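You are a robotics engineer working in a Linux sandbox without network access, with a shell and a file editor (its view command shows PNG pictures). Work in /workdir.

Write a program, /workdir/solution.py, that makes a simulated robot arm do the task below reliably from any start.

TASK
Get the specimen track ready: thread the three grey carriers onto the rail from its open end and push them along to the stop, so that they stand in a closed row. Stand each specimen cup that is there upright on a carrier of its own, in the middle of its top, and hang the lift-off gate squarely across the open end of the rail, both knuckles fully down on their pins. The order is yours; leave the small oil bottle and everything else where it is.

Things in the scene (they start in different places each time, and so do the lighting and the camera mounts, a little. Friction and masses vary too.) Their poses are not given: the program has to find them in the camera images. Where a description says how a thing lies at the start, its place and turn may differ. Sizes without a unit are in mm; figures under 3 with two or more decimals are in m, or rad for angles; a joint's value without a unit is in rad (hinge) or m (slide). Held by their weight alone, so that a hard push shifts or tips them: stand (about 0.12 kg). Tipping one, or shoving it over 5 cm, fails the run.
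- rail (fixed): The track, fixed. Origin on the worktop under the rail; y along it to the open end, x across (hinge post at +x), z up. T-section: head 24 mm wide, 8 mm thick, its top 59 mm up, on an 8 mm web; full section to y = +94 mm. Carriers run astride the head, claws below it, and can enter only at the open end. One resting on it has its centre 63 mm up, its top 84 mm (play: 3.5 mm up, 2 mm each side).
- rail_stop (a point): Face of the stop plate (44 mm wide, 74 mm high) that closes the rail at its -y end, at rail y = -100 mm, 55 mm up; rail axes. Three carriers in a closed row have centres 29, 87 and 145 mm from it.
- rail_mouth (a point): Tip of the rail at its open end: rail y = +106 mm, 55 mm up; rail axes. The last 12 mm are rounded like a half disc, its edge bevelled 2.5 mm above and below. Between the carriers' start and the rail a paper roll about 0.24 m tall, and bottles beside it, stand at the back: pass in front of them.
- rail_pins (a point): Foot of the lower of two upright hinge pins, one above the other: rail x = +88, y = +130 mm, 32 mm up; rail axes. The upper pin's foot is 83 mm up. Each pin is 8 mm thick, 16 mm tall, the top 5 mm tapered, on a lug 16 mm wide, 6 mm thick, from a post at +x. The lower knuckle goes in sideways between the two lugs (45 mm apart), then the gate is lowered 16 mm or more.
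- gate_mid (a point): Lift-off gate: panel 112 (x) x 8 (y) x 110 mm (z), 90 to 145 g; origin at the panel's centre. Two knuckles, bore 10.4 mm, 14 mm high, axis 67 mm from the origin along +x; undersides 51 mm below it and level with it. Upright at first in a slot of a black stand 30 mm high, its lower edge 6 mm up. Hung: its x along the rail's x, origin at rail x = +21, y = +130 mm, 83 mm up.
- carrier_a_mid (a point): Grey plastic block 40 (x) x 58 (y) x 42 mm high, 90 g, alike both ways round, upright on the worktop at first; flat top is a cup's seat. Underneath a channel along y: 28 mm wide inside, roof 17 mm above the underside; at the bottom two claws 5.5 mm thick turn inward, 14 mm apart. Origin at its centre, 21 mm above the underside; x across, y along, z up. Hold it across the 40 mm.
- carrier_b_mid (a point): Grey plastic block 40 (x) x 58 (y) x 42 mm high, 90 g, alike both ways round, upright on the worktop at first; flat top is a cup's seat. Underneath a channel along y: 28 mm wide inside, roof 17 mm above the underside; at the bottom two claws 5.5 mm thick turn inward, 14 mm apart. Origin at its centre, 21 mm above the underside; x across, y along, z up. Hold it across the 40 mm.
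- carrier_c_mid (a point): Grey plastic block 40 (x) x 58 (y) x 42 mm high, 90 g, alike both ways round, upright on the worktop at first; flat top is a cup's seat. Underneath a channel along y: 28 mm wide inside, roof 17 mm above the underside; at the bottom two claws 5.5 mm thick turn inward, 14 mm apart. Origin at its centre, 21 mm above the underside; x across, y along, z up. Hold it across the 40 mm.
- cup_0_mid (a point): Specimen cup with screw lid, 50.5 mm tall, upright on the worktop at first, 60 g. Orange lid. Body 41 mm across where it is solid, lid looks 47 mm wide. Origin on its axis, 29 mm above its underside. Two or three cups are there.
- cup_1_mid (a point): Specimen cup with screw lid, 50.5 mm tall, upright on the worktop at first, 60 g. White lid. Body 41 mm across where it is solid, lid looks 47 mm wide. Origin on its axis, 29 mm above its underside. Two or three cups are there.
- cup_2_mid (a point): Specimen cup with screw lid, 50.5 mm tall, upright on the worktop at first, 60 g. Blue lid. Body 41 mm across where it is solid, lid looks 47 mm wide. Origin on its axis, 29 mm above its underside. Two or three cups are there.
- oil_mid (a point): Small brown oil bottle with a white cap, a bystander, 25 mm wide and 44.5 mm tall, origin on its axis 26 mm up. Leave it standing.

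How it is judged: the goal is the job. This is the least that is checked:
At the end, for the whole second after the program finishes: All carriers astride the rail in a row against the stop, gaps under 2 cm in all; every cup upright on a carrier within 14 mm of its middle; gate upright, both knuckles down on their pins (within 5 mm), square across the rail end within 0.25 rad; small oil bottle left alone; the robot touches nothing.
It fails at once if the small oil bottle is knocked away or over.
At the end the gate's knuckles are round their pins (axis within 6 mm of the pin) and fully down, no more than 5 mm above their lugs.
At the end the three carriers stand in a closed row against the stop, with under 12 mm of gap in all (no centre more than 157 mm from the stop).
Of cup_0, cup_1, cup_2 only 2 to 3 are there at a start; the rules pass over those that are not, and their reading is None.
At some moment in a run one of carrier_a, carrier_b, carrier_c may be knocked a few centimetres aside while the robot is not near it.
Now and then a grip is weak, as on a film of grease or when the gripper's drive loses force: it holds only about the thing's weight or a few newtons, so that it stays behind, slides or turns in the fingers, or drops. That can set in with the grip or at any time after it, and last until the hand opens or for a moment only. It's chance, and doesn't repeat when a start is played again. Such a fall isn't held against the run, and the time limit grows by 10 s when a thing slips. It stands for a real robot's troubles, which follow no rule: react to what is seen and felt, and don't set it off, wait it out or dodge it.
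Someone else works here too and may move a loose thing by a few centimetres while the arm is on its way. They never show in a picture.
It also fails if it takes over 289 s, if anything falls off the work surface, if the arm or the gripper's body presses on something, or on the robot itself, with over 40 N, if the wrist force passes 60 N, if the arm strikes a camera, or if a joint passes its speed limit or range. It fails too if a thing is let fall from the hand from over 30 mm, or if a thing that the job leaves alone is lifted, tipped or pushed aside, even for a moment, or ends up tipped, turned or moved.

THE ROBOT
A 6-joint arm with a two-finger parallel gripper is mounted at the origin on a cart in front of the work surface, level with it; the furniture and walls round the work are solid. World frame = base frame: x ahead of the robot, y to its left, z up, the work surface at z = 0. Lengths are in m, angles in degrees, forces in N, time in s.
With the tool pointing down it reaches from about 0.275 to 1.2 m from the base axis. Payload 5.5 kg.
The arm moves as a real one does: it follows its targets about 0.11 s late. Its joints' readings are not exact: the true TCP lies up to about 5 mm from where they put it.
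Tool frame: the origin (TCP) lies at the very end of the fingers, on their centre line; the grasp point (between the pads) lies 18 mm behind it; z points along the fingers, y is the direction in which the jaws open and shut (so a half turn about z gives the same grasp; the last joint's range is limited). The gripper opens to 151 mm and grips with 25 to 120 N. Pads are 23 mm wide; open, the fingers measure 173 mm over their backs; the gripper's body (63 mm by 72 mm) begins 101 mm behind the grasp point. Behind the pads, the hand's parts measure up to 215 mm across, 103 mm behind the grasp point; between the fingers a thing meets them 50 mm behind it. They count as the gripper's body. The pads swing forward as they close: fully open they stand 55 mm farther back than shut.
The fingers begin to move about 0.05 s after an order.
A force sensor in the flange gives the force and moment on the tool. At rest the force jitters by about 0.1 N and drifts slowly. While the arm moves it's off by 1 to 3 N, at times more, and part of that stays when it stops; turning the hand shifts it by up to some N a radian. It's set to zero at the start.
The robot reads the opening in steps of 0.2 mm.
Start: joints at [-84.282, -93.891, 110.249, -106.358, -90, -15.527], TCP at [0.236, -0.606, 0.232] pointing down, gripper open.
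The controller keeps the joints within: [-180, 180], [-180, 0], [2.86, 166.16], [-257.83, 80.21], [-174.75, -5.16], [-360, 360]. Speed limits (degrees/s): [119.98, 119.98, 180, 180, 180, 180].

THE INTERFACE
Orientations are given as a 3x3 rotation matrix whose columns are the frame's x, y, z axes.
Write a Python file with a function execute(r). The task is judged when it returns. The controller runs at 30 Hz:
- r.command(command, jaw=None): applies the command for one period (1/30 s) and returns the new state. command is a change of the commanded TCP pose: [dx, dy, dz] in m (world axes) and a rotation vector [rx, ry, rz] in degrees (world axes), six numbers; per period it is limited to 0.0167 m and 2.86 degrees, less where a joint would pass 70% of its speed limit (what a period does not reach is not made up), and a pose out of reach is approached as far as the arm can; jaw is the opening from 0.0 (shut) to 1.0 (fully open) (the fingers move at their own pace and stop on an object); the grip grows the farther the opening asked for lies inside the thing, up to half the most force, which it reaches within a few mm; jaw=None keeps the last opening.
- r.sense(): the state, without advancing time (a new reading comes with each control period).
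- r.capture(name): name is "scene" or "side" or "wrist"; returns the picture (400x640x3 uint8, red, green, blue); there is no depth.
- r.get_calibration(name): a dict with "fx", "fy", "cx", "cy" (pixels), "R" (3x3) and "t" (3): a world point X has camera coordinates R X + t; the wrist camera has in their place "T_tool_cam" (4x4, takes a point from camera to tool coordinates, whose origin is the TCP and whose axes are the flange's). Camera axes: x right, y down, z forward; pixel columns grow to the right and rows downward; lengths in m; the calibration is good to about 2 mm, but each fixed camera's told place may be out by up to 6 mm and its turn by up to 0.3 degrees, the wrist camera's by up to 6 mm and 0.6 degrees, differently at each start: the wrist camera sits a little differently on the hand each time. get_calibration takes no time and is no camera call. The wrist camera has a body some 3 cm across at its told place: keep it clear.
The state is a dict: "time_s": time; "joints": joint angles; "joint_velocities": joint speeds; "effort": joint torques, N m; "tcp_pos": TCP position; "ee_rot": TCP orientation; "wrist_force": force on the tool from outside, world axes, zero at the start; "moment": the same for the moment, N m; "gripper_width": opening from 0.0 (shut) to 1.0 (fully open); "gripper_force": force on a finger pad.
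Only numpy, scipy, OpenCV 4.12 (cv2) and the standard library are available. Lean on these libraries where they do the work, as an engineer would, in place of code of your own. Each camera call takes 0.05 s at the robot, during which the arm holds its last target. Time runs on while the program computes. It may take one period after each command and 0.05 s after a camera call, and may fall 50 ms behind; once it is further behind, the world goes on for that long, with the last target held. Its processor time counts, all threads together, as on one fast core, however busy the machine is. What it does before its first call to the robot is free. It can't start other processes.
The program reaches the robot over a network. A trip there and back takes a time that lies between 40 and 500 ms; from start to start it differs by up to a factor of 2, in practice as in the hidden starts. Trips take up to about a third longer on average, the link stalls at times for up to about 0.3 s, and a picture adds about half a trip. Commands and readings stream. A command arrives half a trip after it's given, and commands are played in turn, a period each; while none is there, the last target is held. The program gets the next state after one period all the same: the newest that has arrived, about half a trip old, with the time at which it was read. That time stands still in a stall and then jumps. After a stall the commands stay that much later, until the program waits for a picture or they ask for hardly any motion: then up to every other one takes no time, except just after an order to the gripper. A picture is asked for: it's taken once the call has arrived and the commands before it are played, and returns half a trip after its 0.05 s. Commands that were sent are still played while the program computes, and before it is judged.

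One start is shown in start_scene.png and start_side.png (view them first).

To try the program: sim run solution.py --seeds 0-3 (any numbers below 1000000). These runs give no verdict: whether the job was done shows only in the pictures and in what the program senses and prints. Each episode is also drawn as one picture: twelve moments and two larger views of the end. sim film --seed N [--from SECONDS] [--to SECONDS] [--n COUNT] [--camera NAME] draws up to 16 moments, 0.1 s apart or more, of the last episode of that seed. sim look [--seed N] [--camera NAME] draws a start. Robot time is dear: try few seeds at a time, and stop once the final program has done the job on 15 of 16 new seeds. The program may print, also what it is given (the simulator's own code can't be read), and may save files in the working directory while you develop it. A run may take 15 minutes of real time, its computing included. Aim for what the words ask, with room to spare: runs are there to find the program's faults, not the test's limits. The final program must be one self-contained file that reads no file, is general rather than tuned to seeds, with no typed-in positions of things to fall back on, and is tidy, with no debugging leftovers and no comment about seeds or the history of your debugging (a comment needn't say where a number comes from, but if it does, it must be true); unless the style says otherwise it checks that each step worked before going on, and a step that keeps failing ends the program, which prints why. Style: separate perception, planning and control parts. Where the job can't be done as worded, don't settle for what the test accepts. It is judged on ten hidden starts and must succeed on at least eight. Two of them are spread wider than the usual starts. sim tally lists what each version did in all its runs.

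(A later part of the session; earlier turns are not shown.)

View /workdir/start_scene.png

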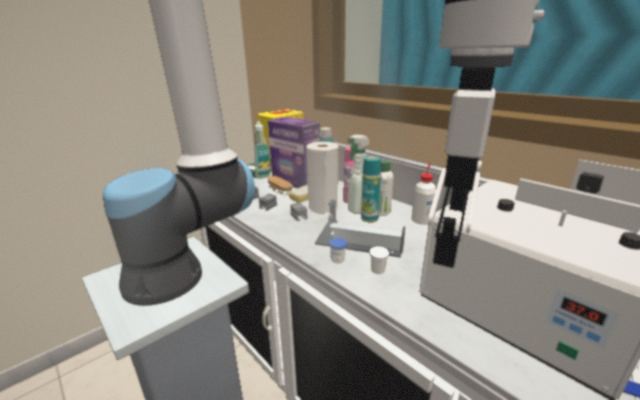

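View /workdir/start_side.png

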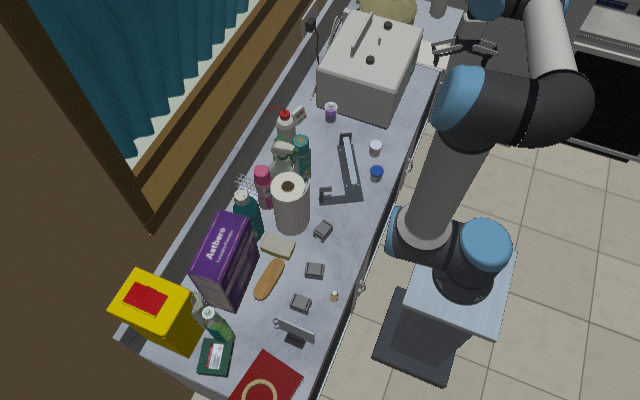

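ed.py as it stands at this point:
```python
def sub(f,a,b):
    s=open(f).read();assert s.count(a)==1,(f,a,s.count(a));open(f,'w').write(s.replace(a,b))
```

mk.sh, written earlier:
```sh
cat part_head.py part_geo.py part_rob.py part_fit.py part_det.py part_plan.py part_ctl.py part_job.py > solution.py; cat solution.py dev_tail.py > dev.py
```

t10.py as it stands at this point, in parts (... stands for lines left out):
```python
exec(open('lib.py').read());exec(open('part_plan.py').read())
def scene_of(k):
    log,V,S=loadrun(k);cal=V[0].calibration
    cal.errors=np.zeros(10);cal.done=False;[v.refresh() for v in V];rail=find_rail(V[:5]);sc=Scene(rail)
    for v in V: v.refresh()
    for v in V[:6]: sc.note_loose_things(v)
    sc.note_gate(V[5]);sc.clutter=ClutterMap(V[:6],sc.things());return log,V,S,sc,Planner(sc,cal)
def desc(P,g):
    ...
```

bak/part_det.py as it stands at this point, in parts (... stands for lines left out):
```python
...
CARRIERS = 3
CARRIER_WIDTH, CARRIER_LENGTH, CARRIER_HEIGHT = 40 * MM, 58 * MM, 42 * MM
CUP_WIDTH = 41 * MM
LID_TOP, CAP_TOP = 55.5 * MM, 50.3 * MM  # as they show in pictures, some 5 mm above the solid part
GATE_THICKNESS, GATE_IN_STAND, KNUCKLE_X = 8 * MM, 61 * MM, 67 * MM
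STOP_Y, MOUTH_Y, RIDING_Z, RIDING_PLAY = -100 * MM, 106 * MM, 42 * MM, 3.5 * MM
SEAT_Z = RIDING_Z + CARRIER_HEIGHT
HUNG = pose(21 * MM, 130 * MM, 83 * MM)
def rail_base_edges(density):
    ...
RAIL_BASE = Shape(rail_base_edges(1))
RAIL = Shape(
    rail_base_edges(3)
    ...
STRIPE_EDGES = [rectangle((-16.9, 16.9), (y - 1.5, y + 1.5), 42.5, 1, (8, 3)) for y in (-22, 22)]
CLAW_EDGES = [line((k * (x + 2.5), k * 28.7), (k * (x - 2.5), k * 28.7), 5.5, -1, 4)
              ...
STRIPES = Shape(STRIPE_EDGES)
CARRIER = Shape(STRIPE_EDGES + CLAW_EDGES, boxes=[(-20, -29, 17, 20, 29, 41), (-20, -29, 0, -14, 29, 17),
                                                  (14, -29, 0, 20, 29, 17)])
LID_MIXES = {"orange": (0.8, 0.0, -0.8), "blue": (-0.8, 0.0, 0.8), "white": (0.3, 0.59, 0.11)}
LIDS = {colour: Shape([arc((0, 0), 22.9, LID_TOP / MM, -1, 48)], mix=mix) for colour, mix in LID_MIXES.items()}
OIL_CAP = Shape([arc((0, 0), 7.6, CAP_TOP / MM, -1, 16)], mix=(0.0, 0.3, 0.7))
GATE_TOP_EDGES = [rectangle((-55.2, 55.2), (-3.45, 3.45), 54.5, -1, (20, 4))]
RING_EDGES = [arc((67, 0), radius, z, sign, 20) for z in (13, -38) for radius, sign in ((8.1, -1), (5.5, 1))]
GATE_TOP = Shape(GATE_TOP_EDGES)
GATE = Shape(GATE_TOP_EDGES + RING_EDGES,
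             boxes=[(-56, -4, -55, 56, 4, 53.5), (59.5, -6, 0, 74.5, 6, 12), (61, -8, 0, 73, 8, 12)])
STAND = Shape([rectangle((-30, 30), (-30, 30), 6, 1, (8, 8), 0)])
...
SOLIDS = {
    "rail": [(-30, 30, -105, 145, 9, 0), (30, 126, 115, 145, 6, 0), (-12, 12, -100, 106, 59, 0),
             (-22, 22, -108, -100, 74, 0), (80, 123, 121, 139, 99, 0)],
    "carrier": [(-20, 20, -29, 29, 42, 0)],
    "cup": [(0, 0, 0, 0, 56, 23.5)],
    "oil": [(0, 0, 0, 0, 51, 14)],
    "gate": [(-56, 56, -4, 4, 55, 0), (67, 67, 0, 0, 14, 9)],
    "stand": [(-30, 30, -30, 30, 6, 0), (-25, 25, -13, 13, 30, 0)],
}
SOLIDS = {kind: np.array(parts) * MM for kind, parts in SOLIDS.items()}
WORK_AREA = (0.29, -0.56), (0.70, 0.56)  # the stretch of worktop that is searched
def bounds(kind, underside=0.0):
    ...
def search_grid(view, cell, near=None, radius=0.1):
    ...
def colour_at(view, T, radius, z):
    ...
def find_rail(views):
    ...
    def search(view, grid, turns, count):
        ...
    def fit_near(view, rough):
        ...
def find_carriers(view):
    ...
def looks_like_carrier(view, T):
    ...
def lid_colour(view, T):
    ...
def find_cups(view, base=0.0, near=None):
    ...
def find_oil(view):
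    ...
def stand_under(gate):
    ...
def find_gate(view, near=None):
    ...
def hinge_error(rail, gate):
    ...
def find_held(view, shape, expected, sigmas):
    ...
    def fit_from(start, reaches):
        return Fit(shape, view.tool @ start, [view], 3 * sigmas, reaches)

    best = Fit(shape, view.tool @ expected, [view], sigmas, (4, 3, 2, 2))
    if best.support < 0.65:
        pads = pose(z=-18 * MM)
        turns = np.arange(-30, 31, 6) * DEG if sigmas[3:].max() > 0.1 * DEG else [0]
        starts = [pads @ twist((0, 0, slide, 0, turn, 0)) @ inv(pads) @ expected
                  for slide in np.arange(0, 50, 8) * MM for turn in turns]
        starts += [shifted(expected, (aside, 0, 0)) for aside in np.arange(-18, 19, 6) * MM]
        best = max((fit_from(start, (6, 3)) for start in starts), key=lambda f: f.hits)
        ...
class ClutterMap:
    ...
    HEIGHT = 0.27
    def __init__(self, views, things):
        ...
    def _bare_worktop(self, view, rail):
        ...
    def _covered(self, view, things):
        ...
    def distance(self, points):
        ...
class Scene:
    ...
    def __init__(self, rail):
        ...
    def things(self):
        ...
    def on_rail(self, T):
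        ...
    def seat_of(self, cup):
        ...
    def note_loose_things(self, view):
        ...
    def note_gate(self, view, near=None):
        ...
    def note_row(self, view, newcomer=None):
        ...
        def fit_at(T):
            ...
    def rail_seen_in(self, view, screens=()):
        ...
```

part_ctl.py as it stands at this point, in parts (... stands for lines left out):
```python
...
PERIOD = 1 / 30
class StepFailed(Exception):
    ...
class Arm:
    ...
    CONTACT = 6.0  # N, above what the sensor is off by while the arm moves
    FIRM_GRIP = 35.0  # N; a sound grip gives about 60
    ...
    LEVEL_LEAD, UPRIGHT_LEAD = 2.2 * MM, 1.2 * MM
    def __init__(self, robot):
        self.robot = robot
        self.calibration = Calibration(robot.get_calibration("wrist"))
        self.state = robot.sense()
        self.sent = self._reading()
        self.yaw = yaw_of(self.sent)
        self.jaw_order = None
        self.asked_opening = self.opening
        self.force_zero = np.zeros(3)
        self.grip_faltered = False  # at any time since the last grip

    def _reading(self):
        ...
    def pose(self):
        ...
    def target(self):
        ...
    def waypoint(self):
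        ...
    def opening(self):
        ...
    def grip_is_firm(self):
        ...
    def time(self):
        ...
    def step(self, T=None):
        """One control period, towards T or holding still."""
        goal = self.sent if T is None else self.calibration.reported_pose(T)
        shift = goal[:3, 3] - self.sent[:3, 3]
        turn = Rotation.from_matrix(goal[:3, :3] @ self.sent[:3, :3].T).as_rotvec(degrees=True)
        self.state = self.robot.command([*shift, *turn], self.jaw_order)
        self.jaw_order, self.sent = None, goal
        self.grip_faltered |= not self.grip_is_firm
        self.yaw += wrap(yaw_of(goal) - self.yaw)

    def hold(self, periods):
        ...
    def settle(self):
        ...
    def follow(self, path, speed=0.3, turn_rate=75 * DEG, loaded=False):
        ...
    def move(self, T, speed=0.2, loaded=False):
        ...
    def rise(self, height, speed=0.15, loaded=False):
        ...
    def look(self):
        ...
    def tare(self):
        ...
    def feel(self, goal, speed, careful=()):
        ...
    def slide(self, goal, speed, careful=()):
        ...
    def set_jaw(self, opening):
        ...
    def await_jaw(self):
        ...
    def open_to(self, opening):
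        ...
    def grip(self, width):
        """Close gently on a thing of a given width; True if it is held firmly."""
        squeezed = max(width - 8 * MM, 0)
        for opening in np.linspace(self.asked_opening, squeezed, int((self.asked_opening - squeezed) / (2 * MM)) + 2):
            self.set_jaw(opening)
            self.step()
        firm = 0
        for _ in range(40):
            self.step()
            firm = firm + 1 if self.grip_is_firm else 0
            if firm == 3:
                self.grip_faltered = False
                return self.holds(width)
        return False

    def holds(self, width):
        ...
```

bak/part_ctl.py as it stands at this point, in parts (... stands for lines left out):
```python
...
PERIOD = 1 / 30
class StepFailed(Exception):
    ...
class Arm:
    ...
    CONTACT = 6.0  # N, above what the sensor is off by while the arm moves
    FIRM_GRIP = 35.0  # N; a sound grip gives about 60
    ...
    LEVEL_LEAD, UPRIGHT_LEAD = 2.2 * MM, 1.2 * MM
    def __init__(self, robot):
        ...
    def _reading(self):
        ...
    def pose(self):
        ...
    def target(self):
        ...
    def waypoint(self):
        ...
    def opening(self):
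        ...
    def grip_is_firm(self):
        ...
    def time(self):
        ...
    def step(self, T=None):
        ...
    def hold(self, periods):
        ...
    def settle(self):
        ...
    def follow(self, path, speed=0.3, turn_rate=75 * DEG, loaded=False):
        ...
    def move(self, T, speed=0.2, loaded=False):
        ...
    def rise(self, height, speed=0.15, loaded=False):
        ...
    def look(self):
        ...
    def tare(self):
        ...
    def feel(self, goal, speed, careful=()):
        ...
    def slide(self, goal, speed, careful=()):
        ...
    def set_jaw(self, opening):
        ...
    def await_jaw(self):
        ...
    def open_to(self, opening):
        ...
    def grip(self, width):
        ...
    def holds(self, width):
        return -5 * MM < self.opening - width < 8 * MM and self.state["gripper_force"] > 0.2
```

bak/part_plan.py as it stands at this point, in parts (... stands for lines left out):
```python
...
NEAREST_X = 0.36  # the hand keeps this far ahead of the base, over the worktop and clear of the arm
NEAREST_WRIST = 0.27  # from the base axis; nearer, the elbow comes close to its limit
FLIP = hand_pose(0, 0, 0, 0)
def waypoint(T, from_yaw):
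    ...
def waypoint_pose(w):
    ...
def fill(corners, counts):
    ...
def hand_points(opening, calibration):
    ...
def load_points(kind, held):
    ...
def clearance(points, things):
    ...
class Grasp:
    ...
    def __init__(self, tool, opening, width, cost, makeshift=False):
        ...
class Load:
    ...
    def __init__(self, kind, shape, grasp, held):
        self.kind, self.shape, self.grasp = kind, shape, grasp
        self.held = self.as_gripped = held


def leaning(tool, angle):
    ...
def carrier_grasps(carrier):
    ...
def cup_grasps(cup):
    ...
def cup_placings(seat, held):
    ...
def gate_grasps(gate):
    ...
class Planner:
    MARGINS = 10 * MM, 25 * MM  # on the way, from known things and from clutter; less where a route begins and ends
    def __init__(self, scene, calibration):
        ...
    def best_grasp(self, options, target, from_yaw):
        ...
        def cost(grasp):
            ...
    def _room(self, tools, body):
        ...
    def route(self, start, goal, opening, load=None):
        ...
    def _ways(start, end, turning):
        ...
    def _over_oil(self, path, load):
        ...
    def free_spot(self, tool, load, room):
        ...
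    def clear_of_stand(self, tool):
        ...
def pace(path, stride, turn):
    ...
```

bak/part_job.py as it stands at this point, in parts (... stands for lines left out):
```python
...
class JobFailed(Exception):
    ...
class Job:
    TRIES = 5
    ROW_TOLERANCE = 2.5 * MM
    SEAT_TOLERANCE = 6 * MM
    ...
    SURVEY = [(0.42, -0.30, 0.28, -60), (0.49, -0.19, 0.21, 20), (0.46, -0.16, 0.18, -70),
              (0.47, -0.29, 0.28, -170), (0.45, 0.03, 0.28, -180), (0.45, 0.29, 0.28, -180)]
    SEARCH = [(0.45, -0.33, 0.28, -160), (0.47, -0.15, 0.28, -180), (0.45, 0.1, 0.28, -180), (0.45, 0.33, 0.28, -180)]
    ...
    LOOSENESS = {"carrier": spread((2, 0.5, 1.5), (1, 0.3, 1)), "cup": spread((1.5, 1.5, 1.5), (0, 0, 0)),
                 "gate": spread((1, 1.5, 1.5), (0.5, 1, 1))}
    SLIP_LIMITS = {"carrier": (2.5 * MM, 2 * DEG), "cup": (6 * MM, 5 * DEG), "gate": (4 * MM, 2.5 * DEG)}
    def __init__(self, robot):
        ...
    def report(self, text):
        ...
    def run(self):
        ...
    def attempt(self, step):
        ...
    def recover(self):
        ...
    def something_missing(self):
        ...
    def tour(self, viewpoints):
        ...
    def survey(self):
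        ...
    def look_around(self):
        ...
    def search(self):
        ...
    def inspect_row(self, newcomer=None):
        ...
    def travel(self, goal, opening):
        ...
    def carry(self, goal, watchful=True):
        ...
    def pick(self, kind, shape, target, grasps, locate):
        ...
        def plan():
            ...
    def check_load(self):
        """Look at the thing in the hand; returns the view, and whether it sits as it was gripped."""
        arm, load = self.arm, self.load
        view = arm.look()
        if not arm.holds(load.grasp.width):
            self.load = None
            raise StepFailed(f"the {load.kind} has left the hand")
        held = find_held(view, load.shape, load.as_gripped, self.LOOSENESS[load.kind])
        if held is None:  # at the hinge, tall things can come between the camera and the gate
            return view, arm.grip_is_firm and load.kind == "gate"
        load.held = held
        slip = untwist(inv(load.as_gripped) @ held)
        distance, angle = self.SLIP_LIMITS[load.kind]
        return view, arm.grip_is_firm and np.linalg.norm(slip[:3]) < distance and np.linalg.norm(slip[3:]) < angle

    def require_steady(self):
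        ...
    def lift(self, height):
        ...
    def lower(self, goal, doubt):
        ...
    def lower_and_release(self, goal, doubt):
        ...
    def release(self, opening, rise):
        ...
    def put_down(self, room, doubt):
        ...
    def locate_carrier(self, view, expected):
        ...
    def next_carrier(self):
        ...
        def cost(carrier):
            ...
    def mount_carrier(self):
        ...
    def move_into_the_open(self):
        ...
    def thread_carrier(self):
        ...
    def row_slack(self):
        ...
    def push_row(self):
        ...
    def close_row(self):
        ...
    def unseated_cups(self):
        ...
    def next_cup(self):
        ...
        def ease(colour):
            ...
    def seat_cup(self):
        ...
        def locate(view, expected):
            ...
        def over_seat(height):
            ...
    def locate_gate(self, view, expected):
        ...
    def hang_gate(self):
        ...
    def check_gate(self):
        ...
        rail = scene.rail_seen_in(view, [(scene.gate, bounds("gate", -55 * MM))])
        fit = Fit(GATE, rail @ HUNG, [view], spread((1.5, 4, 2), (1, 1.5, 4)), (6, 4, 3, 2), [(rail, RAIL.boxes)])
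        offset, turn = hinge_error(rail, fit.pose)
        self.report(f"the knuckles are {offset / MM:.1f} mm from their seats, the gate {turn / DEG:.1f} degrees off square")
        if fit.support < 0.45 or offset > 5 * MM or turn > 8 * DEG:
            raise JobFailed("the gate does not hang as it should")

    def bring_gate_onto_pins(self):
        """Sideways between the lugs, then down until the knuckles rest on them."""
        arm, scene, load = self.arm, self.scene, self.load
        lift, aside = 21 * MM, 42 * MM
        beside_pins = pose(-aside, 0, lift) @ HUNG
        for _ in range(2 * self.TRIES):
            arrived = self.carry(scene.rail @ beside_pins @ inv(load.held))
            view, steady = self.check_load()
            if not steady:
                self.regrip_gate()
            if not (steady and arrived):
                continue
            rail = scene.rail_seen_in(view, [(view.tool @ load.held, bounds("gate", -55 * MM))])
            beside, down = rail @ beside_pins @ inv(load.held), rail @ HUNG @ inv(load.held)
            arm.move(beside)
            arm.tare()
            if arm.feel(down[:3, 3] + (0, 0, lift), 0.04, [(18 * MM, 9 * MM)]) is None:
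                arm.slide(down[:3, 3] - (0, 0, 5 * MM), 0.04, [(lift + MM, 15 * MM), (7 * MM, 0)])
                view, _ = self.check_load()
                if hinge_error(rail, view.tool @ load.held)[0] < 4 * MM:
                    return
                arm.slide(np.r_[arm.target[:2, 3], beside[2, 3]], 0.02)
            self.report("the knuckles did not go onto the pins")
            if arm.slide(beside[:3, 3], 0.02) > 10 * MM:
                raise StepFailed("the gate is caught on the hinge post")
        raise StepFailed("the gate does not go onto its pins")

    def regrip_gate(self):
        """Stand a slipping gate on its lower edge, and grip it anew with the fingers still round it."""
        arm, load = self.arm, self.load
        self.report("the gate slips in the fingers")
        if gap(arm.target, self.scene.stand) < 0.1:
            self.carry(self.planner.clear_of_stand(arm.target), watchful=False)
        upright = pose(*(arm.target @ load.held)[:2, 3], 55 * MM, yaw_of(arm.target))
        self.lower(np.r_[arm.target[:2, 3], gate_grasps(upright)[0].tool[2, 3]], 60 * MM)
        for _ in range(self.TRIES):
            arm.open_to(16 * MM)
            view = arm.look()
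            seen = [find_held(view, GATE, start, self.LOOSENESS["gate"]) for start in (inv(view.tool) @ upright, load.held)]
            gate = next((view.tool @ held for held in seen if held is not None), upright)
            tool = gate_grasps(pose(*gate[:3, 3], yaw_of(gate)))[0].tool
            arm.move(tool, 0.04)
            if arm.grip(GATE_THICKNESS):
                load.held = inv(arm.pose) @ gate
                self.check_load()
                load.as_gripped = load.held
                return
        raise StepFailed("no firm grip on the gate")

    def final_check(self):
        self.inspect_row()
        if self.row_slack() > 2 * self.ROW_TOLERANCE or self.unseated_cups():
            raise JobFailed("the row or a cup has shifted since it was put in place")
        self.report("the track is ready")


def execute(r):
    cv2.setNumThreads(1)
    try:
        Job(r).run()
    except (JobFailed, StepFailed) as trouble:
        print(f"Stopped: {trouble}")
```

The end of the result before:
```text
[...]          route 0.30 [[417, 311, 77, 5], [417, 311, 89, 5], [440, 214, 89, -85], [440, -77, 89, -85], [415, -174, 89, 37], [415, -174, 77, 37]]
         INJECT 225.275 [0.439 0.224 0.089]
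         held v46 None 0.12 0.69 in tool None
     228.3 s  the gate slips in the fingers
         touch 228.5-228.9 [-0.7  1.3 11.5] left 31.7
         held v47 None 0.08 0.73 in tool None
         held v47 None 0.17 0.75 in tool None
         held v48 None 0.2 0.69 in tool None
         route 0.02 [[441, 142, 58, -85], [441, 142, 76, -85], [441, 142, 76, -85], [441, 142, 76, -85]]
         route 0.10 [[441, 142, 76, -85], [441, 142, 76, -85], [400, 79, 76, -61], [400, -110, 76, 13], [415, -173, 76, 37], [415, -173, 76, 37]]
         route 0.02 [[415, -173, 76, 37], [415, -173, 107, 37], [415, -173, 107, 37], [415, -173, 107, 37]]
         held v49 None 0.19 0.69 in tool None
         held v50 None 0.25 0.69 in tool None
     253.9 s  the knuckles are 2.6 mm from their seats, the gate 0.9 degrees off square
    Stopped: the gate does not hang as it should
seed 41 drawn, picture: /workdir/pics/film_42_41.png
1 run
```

```bash
cd /workdir && cat > t16.py <<'E'
exec(open('lib.py').read())
log,V,S=loadrun(3530)
ev={i:e for i,e,h in log['ev']}
ims=[draw(V[i],[(GATE,V[i].tool@ev.get(i,ev[45]))],1.1) for i in range(45,51)]
cv2.imwrite('m1.png',np.vstack([np.hstack(ims[i:i+2]) for i in (0,2,4)]))
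m=(S[:,0]>225)&(S[:,0]<233);print(S[m][::4,:9])
E
python3 t16.py
```

View /workdir/m1.png

```text
[[225.01 434.93 241.89  89.44   0.19   0.38  -1.32   5.75  59.53]
 [225.15 437.1  232.49  89.44  -1.67  -0.84  -1.19   5.75  59.53]
 [225.28 439.08 223.73  89.44  -1.8   -0.66  -0.96   5.75  59.53]
 [225.38 440.53 215.2   89.44  -0.97  -0.73  -0.72   5.75  59.53]
 [225.54 441.61 198.85  89.45   0.11  -0.32  -1.1    5.75  59.53]
 [225.67 441.79 183.33  89.52   0.33   0.68   0.15   8.41   0.  ]
 [225.82 441.78 164.06  89.58  -0.07  -0.07  -0.58   8.41   0.07]
 [225.93 441.7  149.31  89.57  -0.96  -0.59  -0.97   8.41   0.15]
 [226.43 442.29 139.25  90.18  -0.16   1.71   6.74   3.76  61.17]
 [226.57 442.28 139.25  90.17   0.06   1.59   6.73   3.76  61.17]
 [226.7  442.28 139.25  90.17  -0.1    1.57   6.79   3.76  61.17]
 [226.83 442.28 139.25  90.17  -0.34   1.51   6.72   3.76  61.17]
 [226.97 442.29 139.25  90.18  -0.04   1.7    6.61   3.76  61.17]
 [227.08 442.28 139.25  90.18  -0.09   1.72   6.61   3.76  61.17]
 [227.22 442.29 139.25  90.18  -0.15   1.61   6.84   3.76  61.17]
 [227.37 442.28 139.25  90.17  -0.15   1.49   6.77   3.76  61.17]
 [227.51 442.28 139.24  90.17  -0.13   1.67   6.94   3.76  61.17]
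 [227.62 442.28 139.25  90.17  -0.     1.48   7.     3.76  61.17]
 [227.77 442.28 139.25  90.17  -0.07   1.29   6.86   3.76  61.17]
 [227.88 442.28 139.25  90.17  -0.14   1.51   6.78   3.76  61.17]
 [228.01 442.28 139.25  90.17  -0.2    1.57   6.71   3.76  61.17]
 [228.17 442.28 139.25  90.17  -0.14   1.52   6.94   3.76  61.17]
 [228.31 442.28 139.25  90.17   0.04   1.5    6.7    3.76  61.17]
 [228.51 442.29 139.24  90.18  -0.11   1.59   6.7    3.76  61.17]
 [228.56 442.28 139.25  90.17  -0.19   1.35   6.72   3.76  61.17]
 [228.75 442.28 139.24  90.17  -0.07   1.49   6.67   3.76  61.17]
 [228.9  442.93 139.27  89.98  -1.18   3.43  20.55   3.98  63.27]
 [229.04 443.27 139.29  89.97  -2.06   3.64  22.09   3.98  63.83]
 [229.17 441.98 139.16  89.57   0.04  -0.07  -0.38  12.84   0.  ]
 [229.3  441.61 139.16  89.4    0.25   0.05  -0.29  15.93   0.  ]
 [229.44 441.6  139.15  89.4    0.18  -0.02  -0.23  15.93   0.  ]
 [229.86 441.6  139.15  89.4    0.23  -0.05  -0.28  15.93   0.  ]
 [229.97 441.6  139.15  89.4    0.24  -0.13  -0.2   15.93   0.  ]
 [230.12 441.6  139.15  89.39   0.17   0.13  -0.22  15.93   0.  ]
 [230.25 441.61 139.15  89.4    0.15  -0.13  -0.19  15.93   0.  ]
 [230.39 441.6  139.16  89.4    0.4   -0.19  -0.22  15.93   0.  ]
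 [230.49 441.6  139.15  89.4    0.3   -0.06  -0.32  15.93   0.  ]
 [230.63 441.6  139.15  89.4    0.26   0.13  -0.18  15.93   0.  ]
 [230.79 441.6  139.16  89.4    0.3    0.07  -0.35  15.93   0.  ]
 [230.93 441.6  139.15  89.4    0.18  -0.19  -0.28  15.93   0.  ]
 [231.05 441.6  139.16  89.39   0.29  -0.01  -0.29  15.93   0.  ]
 [231.18 441.6  139.15  89.4    0.27  -0.14  -0.33  15.93   0.  ]
 [231.31 441.6  139.15  89.4    0.14  -0.08  -0.27  15.93   0.  ]
 [231.45 441.6  139.15  89.4    0.26  -0.06  -0.43  15.93   0.  ]
 [231.58 441.6  139.16  89.39   0.08  -0.08  -0.46  15.93   0.  ]
 [231.72 441.6  139.15  89.4    0.04   0.03  -0.28  15.93   0.  ]
 [232.   441.6  139.16  89.4    0.23   0.11  -0.45  15.93   0.  ]
 [232.17 441.61 139.16  89.37   0.4   -0.12  -0.18  15.93   0.  ]
 [232.31 441.66 139.17  88.66  -0.27  -0.     0.15  15.93   0.  ]
 [232.44 441.76 139.23  86.01  -0.18  -0.06   0.16  15.93   0.  ]
 [232.57 441.81 139.3   81.35  -0.04  -0.1   -0.36  15.93   0.  ]
 [232.71 441.89 139.37  76.49   0.05  -0.75  -0.35  15.93   0.  ]
 [232.83 441.99 139.45  71.68   0.15  -0.1    0.62  15.93   0.  ]
 [232.97 442.09 139.55  66.18  -0.26  -0.26   0.06  15.93   0.  ]]
```

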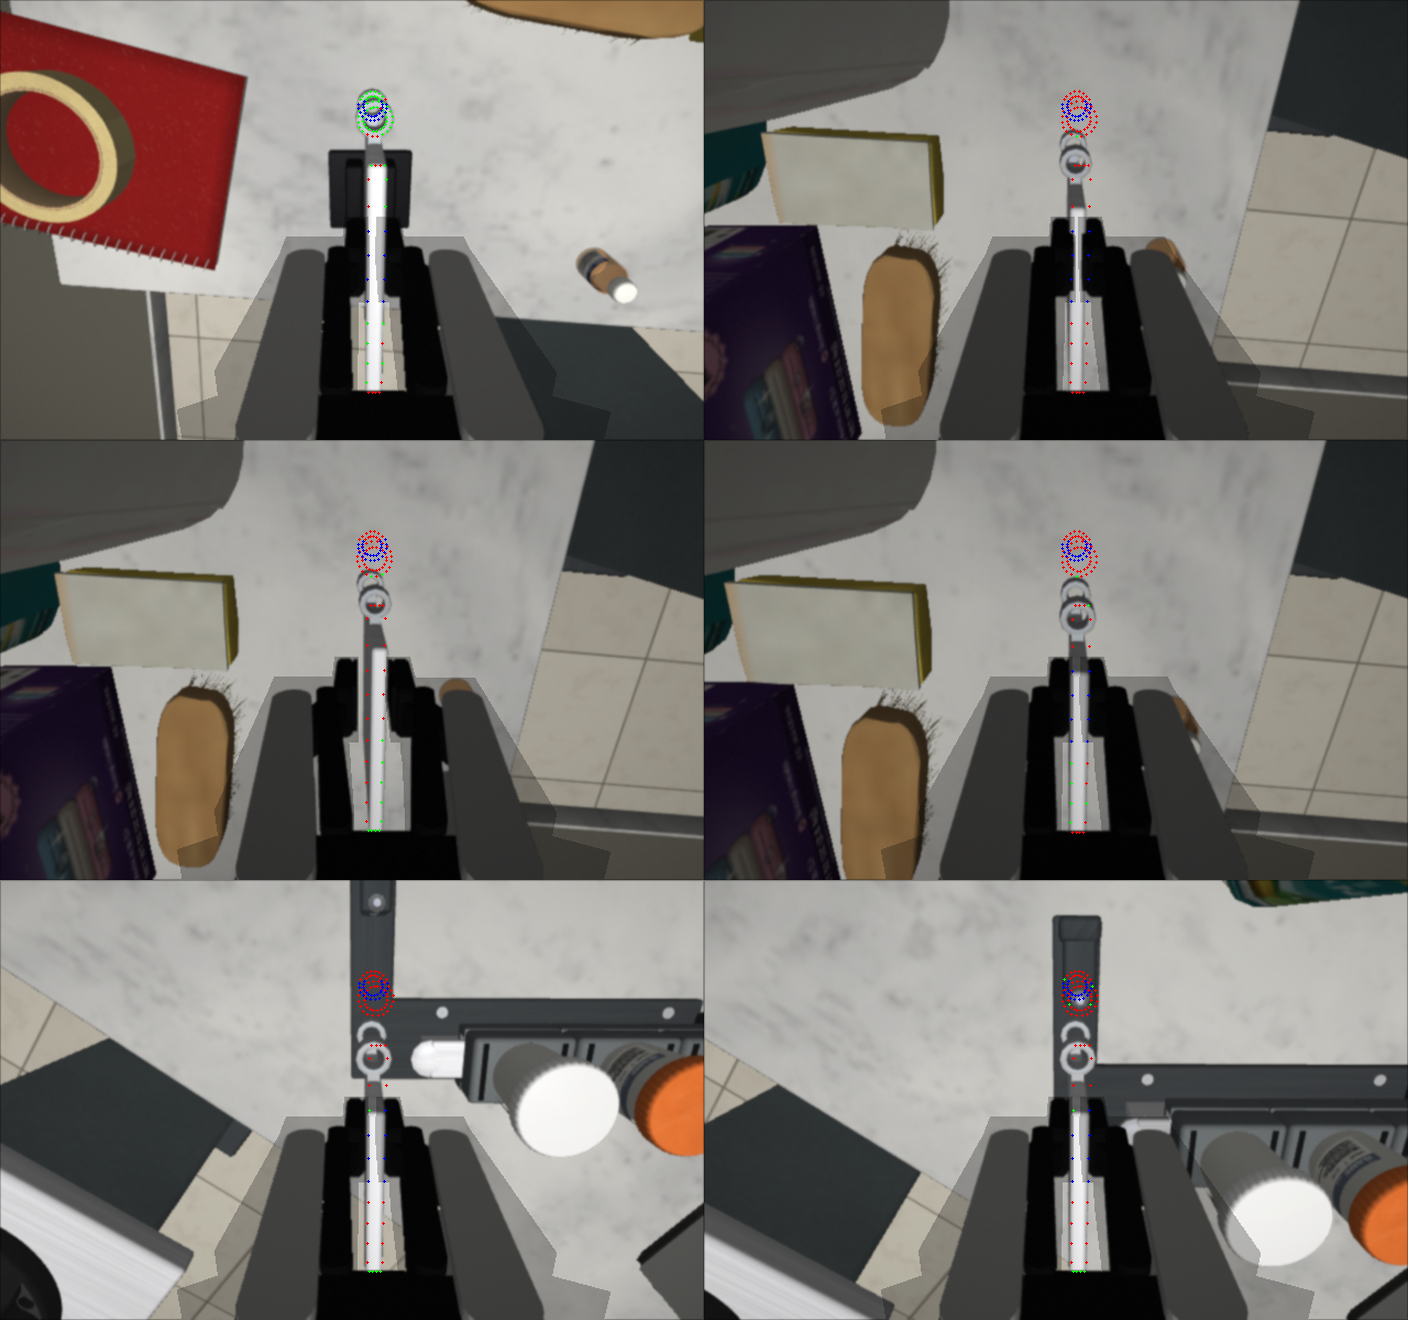

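```bash
cd /workdir && python3 - <<'E'
from ed import sub
P='part_plan.py';J='part_job.py';C='part_ctl.py';D='part_det.py'
sub(D,'''        starts = [pads @ twist((0, 0, slide, 0, turn, 0)) @ inv(pads) @ expected
                  for slide in np.arange(0, 50, 8) * MM for turn in turns]
        starts += [shifted(expected, (aside, 0, 0)) for aside in np.arange(-18, 19, 6) * MM]
''','''        steps_aside = int(np.abs(shape.points[:, :2]).max() / (8 * MM))
        moves = [(0, turn) for turn in turns] + [(6 * MM * n, 0) for n in range(-steps_aside, steps_aside + 1)]
        starts = [pads @ twist((aside, 0, slide, 0, turn, 0)) @ inv(pads) @ expected
                  for slide in np.arange(0, 50, 8) * MM for aside, turn in moves]
''')
sub(C,'''        self.grip_faltered = False  # at any time since the last grip
''','')
sub(C,'''        self.grip_faltered |= not self.grip_is_firm
''','')
sub(C,'''                self.grip_faltered = False
''','')
sub(C,'return -5 * MM < self.opening','return -6 * MM < self.opening')
sub(P,'''        self.held = self.as_gripped = held
''','''        self.held = self.as_gripped = held
        self.seen = False  # in the latest picture
''')
sub(J,'''        if held is None:  # at the hinge, tall things can come between the camera and the gate
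            return view, load.kind == "gate" and not arm.grip_faltered
''','''        load.seen = held is not None
        if not load.seen:
            return view, False
''')
a=open(J).read();i=a.index('    def bring_gate_onto_pins');j=a.index('    def final_check')
a=a[:i]+'''    def bring_gate_onto_pins(self):
        """Sideways between the lugs, then down until the knuckles rest on them."""
        arm, scene, load = self.arm, self.scene, self.load
        lift, aside = 21 * MM, 42 * MM
        for _ in range(2 * self.TRIES):
            beside_pins = pose(-aside, 0, lift) @ HUNG
            arrived = self.carry_gate(scene.rail @ beside_pins @ inv(load.held))
            view, steady = self.check_load()
            if arrived and not load.seen and aside < 80 * MM:
                aside = 80 * MM  # near the hinge, tall things can come between the camera and the gate
                continue
            if not steady:
                self.regrip_gate()
            if not (steady and arrived):
                continue
            rail = scene.rail_seen_in(view, [(view.tool @ load.held, bounds("gate", -55 * MM))])
            beside, down = rail @ beside_pins @ inv(load.held), rail @ HUNG @ inv(load.held)
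            arm.move(beside)
            arm.tare()
            if arm.feel(down[:3, 3] + (0, 0, lift), 0.04, [(18 * MM, 9 * MM)]) is None:
                rests = arm.slide(down[:3, 3] - (0, 0, 5 * MM), 0.04, [(lift + MM, 15 * MM), (7 * MM, 0)]) > 0
                view, _ = self.check_load()
                if (rests or load.seen) and hinge_error(rail, view.tool @ load.held)[0] < 4 * MM:
                    return
                arm.slide(np.r_[arm.target[:2, 3], beside[2, 3]], 0.02)
            self.report("the knuckles did not go onto the pins")
            if arm.slide(beside[:3, 3], 0.02) > 10 * MM:
                raise StepFailed("the gate is caught on the hinge post")
        raise StepFailed("the gate does not go onto its pins")

    def carry_gate(self, goal):
        """Carry the gate just above the worktop, so that a sliding gate comes to stand between the fingers."""
        arm = self.arm
        if gap(arm.target, goal) > 0.05:
            low_goal = shifted(goal, (0, 0, self.GATE_CARRIED - (goal @ self.load.held)[2, 3]))
            spot = self.planner.first_low_spot(arm.target, low_goal, self.load)
            if spot is not None and not (self.carry(spot) and self.carry(low_goal)):
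                return False
        return self.carry(goal)

    def regrip_gate(self):
        """Stand a slipping gate on its lower edge, and grip it anew with the fingers still round it."""
        arm, load = self.arm, self.load

        def standing():
            x, y, z = (arm.target @ load.held)[:3, 3]
            return pose(x, y, z if load.seen else 55 * MM, yaw_of(arm.target))

        self.report("the gate slips in the fingers")
        if gap(arm.target, self.scene.stand) < 0.1:
            self.carry(self.planner.clear_of_stand(arm.target), watchful=False)
        self.lower(np.r_[arm.target[:2, 3], 56 * MM], 60 * MM)
        self.check_load()
        for _ in range(self.TRIES):
            gate = standing()
            arm.open_to(14 * MM)
            arm.tare()
            arm.feel(gate_grasps(gate)[0].tool[:3, 3], 0.03, [(8 * MM if load.seen else 60 * MM, 0)])
            arm.grip(GATE_THICKNESS)
            load.held = load.as_gripped = inv(arm.pose) @ gate
            if self.check_load()[1]:
                load.as_gripped = load.held
                return
        raise StepFailed("no sound grip on the gate")

'''+a[j:]
open(J,'w').write(a)
E
cat > t16.py <<'E'
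exec(open('lib.py').read())
log,V,S=loadrun(3530)
ev={i:e for i,e,h in log['ev']}
sig=spread((1, 1.5, 1.5), (0.5, 1, 1))
for i in range(45,51):
    t=time.process_time();e=ev[45];H=find_held(V[i],GATE,e,sig);print(i,round(time.process_time()-t,2),None if H is None else (np.round(untwist(inv(e)@H)/np.r_[[MM]*3,[DEG]*3],1),Fit(GATE,V[i].tool@H,[V[i]],sig,(2,)).support))
for k,i in ((5812,42),(8639,33)):
    log,V,S=loadrun(k);ev={i:e for i,e,h in log['ev']};print(find_held(V[i],GATE,ev[i],sig))
E
python3 t16.py
```

```text
45 0.0 (array([-0. ,  0.2, -0.8, -0.1,  0.1,  0.1]), np.float64(0.9726027397260274))
46 0.28 (array([-29.1,   0.8, -33.2,   0.5,  -0. ,  -0. ]), np.float64(0.9746835443037974))
47 0.28 (array([-29. ,  -0.6, -33.1,   1.7,  -0.2,  -0.2]), np.float64(0.9659090909090909))
48 0.28 (array([-29.1,   0.2,  -4. ,  -0.1,  -0.5,   0. ]), np.float64(0.9736842105263158))
49 0.28 (array([-27.6,   0.5,   5.1,   0. ,   0.7,   0. ]), np.float64(0.9577464788732394))
50 0.28 (array([-28.1,   0.4,   2.8,  -0.1,   0.6,   0.1]), np.float64(0.9452054794520548))
None
None
```

```bash
cd /workdir && python3 - <<'E'
s=open('dev_tail.py').read()
s=s.replace("INJECT=[]\n","INJECT=[]\nSHORT=[]\n").replace("    class W:\n","""    th=Job.thread_carrier
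    def th2(s):
        th(s)
        if len(s.scene.row) in SHORT: s.arm.move(shifted(s.arm.target,s.scene.rail[:3,1]*.014),.03);print('     SHORT')
    Job.thread_carrier=th2
    class W:
""")
open('dev_tail.py','w').write(s)
E
sh mk.sh; sed -i "s/^INJECT=.*/INJECT=[('gate',120,8.4)]/; s/^SHORT=.*/SHORT=[0,2]/" dev.py; sim run dev.py --seeds 40 2>&1 | grep -v "rail \[" | cut -c1-220
```

```text
seed 40: ran (170.89 s, 4.54 s of it while the program computed)
  peaks (forces smoothed over 0.04 s; joint_speed as a share of its limit): {'wrist_N': 28.73, 'joint_speed': 0.61}; upsets: ['carrier_b knocked at 22.8 s']
  printed:
    log 9706 [array([-0.14, -0.79,  0.53]), array([0.21, 0.69, 1.41])]
      12.7 s  found 3 carriers and the cups: blue, orange
         held v7 [-0.4  0.4 -0.2 -0.   0.   0. ] 1.0 0.82 in tool [-0.1 -0.1 16.7]
         held v8 [-0.5  0.2 -0.2 -0.1 -0.  -0.1] 1.0 0.82 in tool [ 0.  -0.1 16.7]
         touch 26.3-31.8 [-1.9  5.7  0.9] left 2.6
         SHORT
      35.1 s  carrier 1 is on the rail, gaps 14.0 mm
         touch 39.8-41.3 [-3.3  6.2  5.6] left 6.5
      43.7 s  pushed the row, gaps 0.1 mm
         held v12 [-0.1  0.6 -0.2 -0.   0.  -0. ] 1.0 0.82 in tool [-0.1 -0.1 16.6]
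         held v13 [-0.2  0.5 -0.1 -0.1  0.  -0.1] 1.0 0.82 in tool [ 0.  -0.  16.6]
         touch 55.9-60.7 [-2.4  5.7  1.5] left 2.6
      63.0 s  carrier 2 is on the rail, gaps 0.3 mm
         held v16 [ 0.3  0.6 -0.1  0.   0.   0.1] 1.0 0.82 in tool [-0.1 -0.1 16.6]
         held v17 [ 0.3  0.5 -0.  -0.   0.  -0. ] 1.0 0.82 in tool [-0.  -0.  16.5]
         touch 74.8-78.7 [-2.8  7.4  2.1] left 2.5
         SHORT
      82.0 s  carrier 3 is on the rail, gaps 13.7 mm
         touch 87.0-88.5 [-2.7  5.9  5.5] left 6.6
      91.2 s  pushed the row, gaps -0.1 mm
         held v21 [-1.4 -0.  -2.8 -0.  -0.   0. ] 1.0 0.54 in tool [-1.8  0.  23.3]
         held v22 [-1.4 -0.  -2.8 -0.  -0.   0. ] 1.0 0.54 in tool [-1.8  0.  23.3]
         touch 102.2-104.3 [-0.6  1.2  6.1] left 1.3
     107.0 s  the blue cup stands 2.0 mm from its carrier's middle
         held v25 [-0.3  0.7 -1.9 -0.  -0.  -0. ] 1.0 0.54 in tool [-1.3 -0.1 22.4]
         held v26 [-0.2  0.6 -1.7 -0.  -0.  -0. ] 1.0 0.54 in tool [-1.2 -0.1 22.2]
         touch 117.8-120.0 [-0.1  0.   6.5] left 2.3
     122.2 s  the orange cup stands 1.7 mm from its carrier's middle
         held v29 [ 0.   0.4  0.1  0.   0.3 -0.1] 0.87 0.65 in tool [-2.3 -0.1  3.3]
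         route 0.01 [[462, 406, 98, -8], [462, 406, 98, -8], [464, 352, 98, -8], [464, 352, 76, -8]]
         route 0.21 [[464, 353, 76, -8], [464, 353, 88, -8], [440, 280, 88, -50], [440, 61, 88, -50], [482, -133, 88, 24], [482, -133, 76, 24]]
         INJECT 135.275 [0.442 0.059 0.089]
         held v30 [  2.6   0.9 -30.6   0.6   0.5   0.1] 0.89 0.66 in tool [ 0.2 -0.7 34. ]
     138.0 s  the gate slips in the fingers
         touch 138.3-138.6 [-4.5  2.2 14.7] left 32.8
         held v31 [  2.7   0.7 -30.7   0.3   0.5   0.1] 0.91 0.65 in tool [ 0.3 -0.4 34.1]
         held v32 [-0.1  0.1  0.2 -0.   0.3 -0. ] 0.84 0.65 in tool [-2.6 -0.1  3.2]
         route 0.02 [[457, 1, 58, -28], [457, 1, 76, -28], [457, 1, 76, -28], [457, 1, 76, -28]]
         route 0.10 [[457, 1, 76, -28], [457, 1, 88, -28], [482, -133, 88, 24], [482, -133, 76, 24]]
         route 0.02 [[482, -133, 76, 24], [482, -133, 107, 24], [482, -133, 107, 24], [482, -133, 107, 24]]
         held v33 [ 0.  -0.   0.6 -0.1  0.1  0.1] 0.91 0.65 in tool [-2.5 -0.1  2.5]
         touch 157.6-160.4 [-1.1 -0.   6.4] left 4.1
         held v34 None 0.24 0.65 in tool None
     167.3 s  the knuckles are 1.0 mm from their seats, the gate 0.0 degrees off square
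     169.5 s  the track is ready
seed 40 drawn, picture: /workdir/pics/film_43_40.png
1 run
```

View /workdir/pics/film_43_40.png

```bash
cd /workdir && cat > t17.py <<'E'
exec(open('lib.py').read())
log,V,S=loadrun(9706)
ev={i:e for i,e,h in log['ev']}
ims=[draw(V[i],[(GATE,V[i].tool@ev.get(i,ev[33]))] if i<35 else [],1.1) for i in range(33,37)]
cv2.imwrite('m1.png',np.vstack([np.hstack(ims[i:i+2]) for i in (0,2)]))
m=(S[:,0]>138)&(S[:,0]<168);print(S[m][::15,:9])
E
python3 t17.py
```

View /workdir/m1.png

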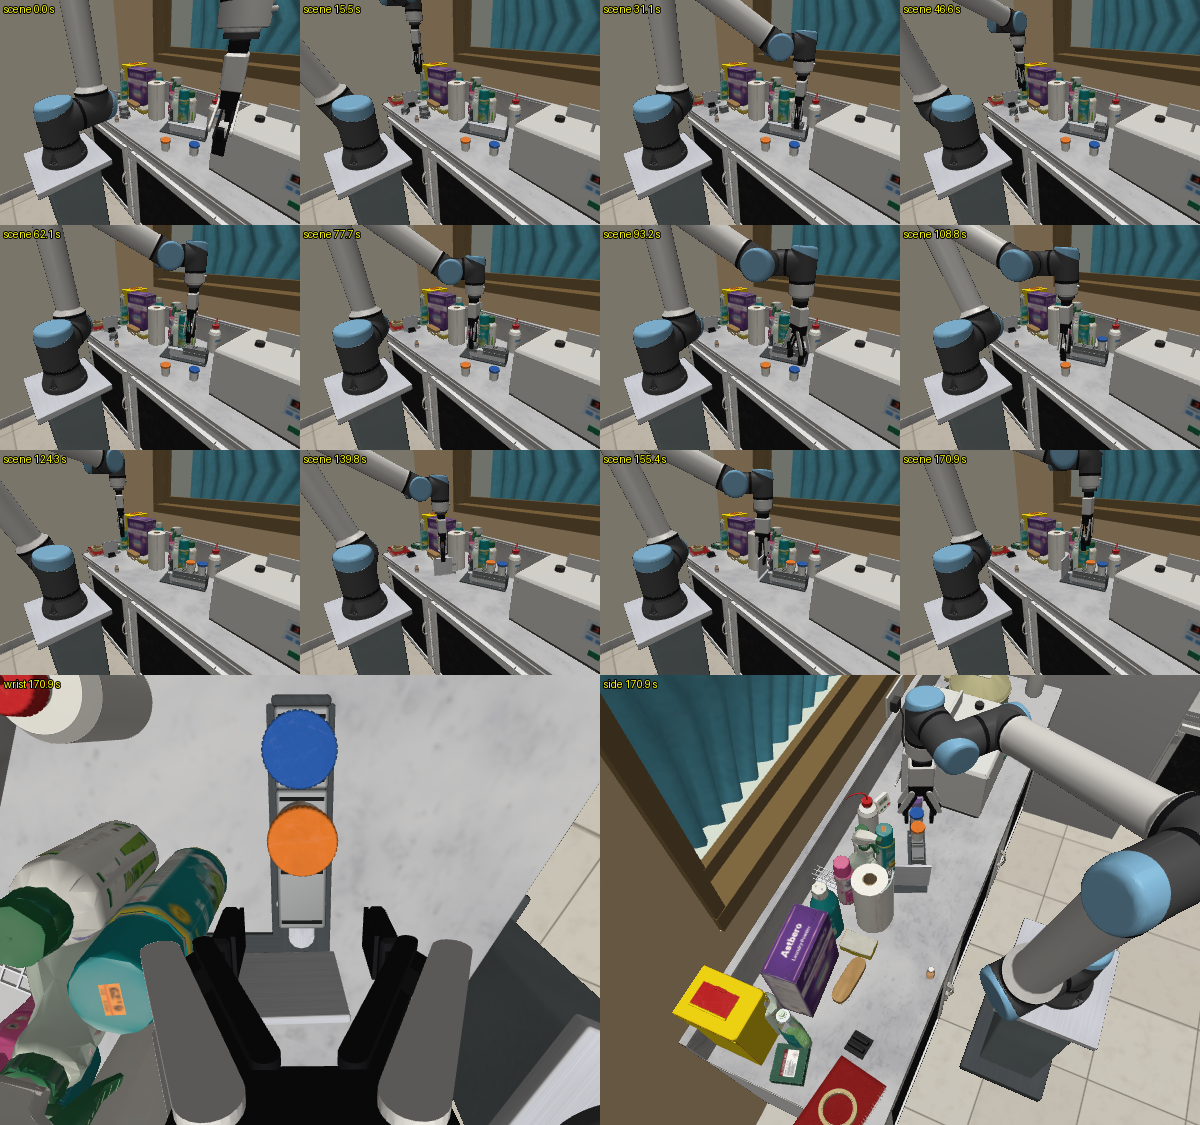

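```text
[[ 138.03  454.38   -0.12   89.69   -0.04    0.5     7.6     3.98   61.24]
 [ 138.74  454.97   -0.34   89.65    1.36   -0.66    7.74    3.98   61.25]
 [ 139.44  454.57   -0.24   89.67    1.55   -1.07    7.5     3.98   61.24]
 [ 139.93  454.57   -0.24   89.67    1.81   -0.83    7.55    3.98   61.24]
 [ 140.43  454.57   -0.25   89.68    1.63   -0.93    7.45    3.98   61.24]
 [ 140.93  454.57   -0.24   89.67    1.7    -1.01    7.43    3.98   61.24]
 [ 141.63  453.7     0.12   88.88   -0.09    0.17    0.17   13.94    0.  ]
 [ 142.15  453.7     0.12   88.88   -0.25    0.01   -0.04   13.94    0.  ]
 [ 142.63  453.69    0.11   88.87   -0.28    0.18    0.25   13.94    0.  ]
 [ 143.14  453.69    0.11   88.87   -0.34    0.05    0.15   13.94    0.  ]
 [ 143.64  453.69    0.11   88.88   -0.24    0.08    0.28   13.94    0.  ]
 [ 144.13  454.96   -0.32   77.18   -0.38   -0.42    0.2    13.94    0.  ]
 [ 144.64  456.09   -0.71   66.47   -0.29   -0.11    0.26   13.94    0.  ]
 [ 145.14  456.4    -0.81   63.94   -0.42   -0.27    0.23   13.94    0.  ]
 [ 145.64  456.66   -0.91   61.53   -0.24    0.      0.04   13.94    0.  ]
 [ 146.14  456.93   -0.99   59.05   -0.07   -0.06    0.06   13.94    0.  ]
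 [ 146.64  457.44   -1.19   58.99   -0.71    0.08    4.13    5.75   60.35]
 [ 147.33  457.43   -1.19   58.98   -0.62   -0.      5.52    5.75   60.42]
 [ 147.85  457.44   -1.19   58.99   -0.46    0.1     5.65    5.75   60.42]
 [ 148.32  457.44   -1.19   58.98   -0.61   -0.08    5.65    5.75   60.42]
 [ 148.85  457.44   -1.19   58.99   -0.42    0.16    5.52    5.75   60.42]
 [ 149.33  457.39   -1.17   59.02    0.33   -0.46    1.75    5.75   59.94]
 [ 149.89  456.92   -0.98   76.59   -0.33   -0.46   -1.64    5.75   59.53]
 [ 150.38  461.89  -26.99   88.37    0.57   -0.99   -1.76    5.75   59.53]
 [ 150.89  473.62  -89.7    88.47   -0.87    0.38   -1.16    5.75   59.52]
 [ 151.4   481.97 -134.33   78.77   -0.39   -0.83   -1.13    5.75   59.52]
 [ 151.89  481.87 -134.65   83.27   -0.31    0.18   -2.11    5.75   59.53]
 [ 152.57  482.08 -134.79  107.49    0.04   -0.57   -1.32    5.75   59.54]
 [ 153.07  482.07 -134.79  107.48   -0.12   -0.54   -1.29    5.75   59.54]
 [ 153.57  482.07 -134.79  107.48    0.03   -0.43   -1.37    5.75   59.54]
 [ 154.07  482.07 -134.79  107.48   -0.2    -0.73   -1.33    5.75   59.54]
 [ 154.52  482.07 -134.79  107.48    0.09   -0.66   -1.33    5.75   59.54]
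 [ 155.07  482.29 -135.17  107.64   -0.42   -0.87   -1.05    5.75   59.54]
 [ 155.55  487.81 -132.87  107.66   -0.5    -0.79   -1.57    5.75   59.54]
 [ 155.92  501.26 -126.98  107.7    -0.55   -0.8    -1.1     5.75   59.54]
 [ 156.56  507.   -124.45  107.7    -0.64   -0.78   -1.47    5.75   59.54]
 [ 157.07  510.84 -122.77  107.71   -0.51   -0.57   -0.94    5.75   59.54]
 [ 157.57  520.73 -118.47  107.74   -0.09   -0.67   -0.97    5.75   59.54]
 [ 158.07  520.91 -118.31  103.73   -0.54   -0.8    -1.08    5.75   59.54]
 [ 158.57  520.96 -118.34  101.21   -0.3    -0.56   -0.82    5.75   59.54]
 [ 159.07  520.96 -118.34   98.6    -0.4    -0.36   -0.87    5.75   59.54]
 [ 159.56  521.01 -118.37   91.37   -0.1    -0.56   -1.07    5.75   59.54]
 [ 160.07  520.97 -118.35   87.22   -0.56   -0.6    -0.75    5.75   59.54]
 [ 160.55  521.43 -118.77   85.64   -4.27   -1.27   10.55    5.75   61.46]
 [ 161.28  521.28 -118.5    86.17    0.31   -0.93    1.6     5.75   59.91]
 [ 161.77  521.28 -118.5    86.17    0.26   -0.83    1.54    5.75   59.91]
 [ 162.28  521.28 -118.5    86.17    0.33   -0.9     1.61    5.75   59.91]
 [ 162.78  521.28 -118.5    86.16    0.44   -1.01    1.55    5.75   59.91]
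 [ 163.48  521.04 -118.4    85.96    0.15   -0.66    0.24   23.9     0.  ]
 [ 163.97  520.98 -118.36  118.15    0.32    0.07   -0.45   23.9     0.  ]
 [ 164.48  521.23 -118.5   175.18   -0.55   -0.68    0.16   23.9     0.  ]
 [ 164.96  496.21 -129.22  175.88   -0.61   -0.92    0.06   23.9     0.  ]
 [ 165.68  493.44 -130.47  175.89   -0.07   -0.53   -0.29   23.9     0.  ]
 [ 166.18  493.43 -130.46  175.88   -0.07   -0.24    0.05   23.9     0.  ]
 [ 166.67  493.44 -130.46  175.88   -0.05   -0.27   -0.12   23.9     0.  ]
 [ 167.17  493.44 -130.46  175.88   -0.05   -0.26   -0.15   23.9     0.  ]
 [ 167.66  493.15 -130.46  179.22    0.38   -0.39   -1.05   54.44    0.  ]]
```

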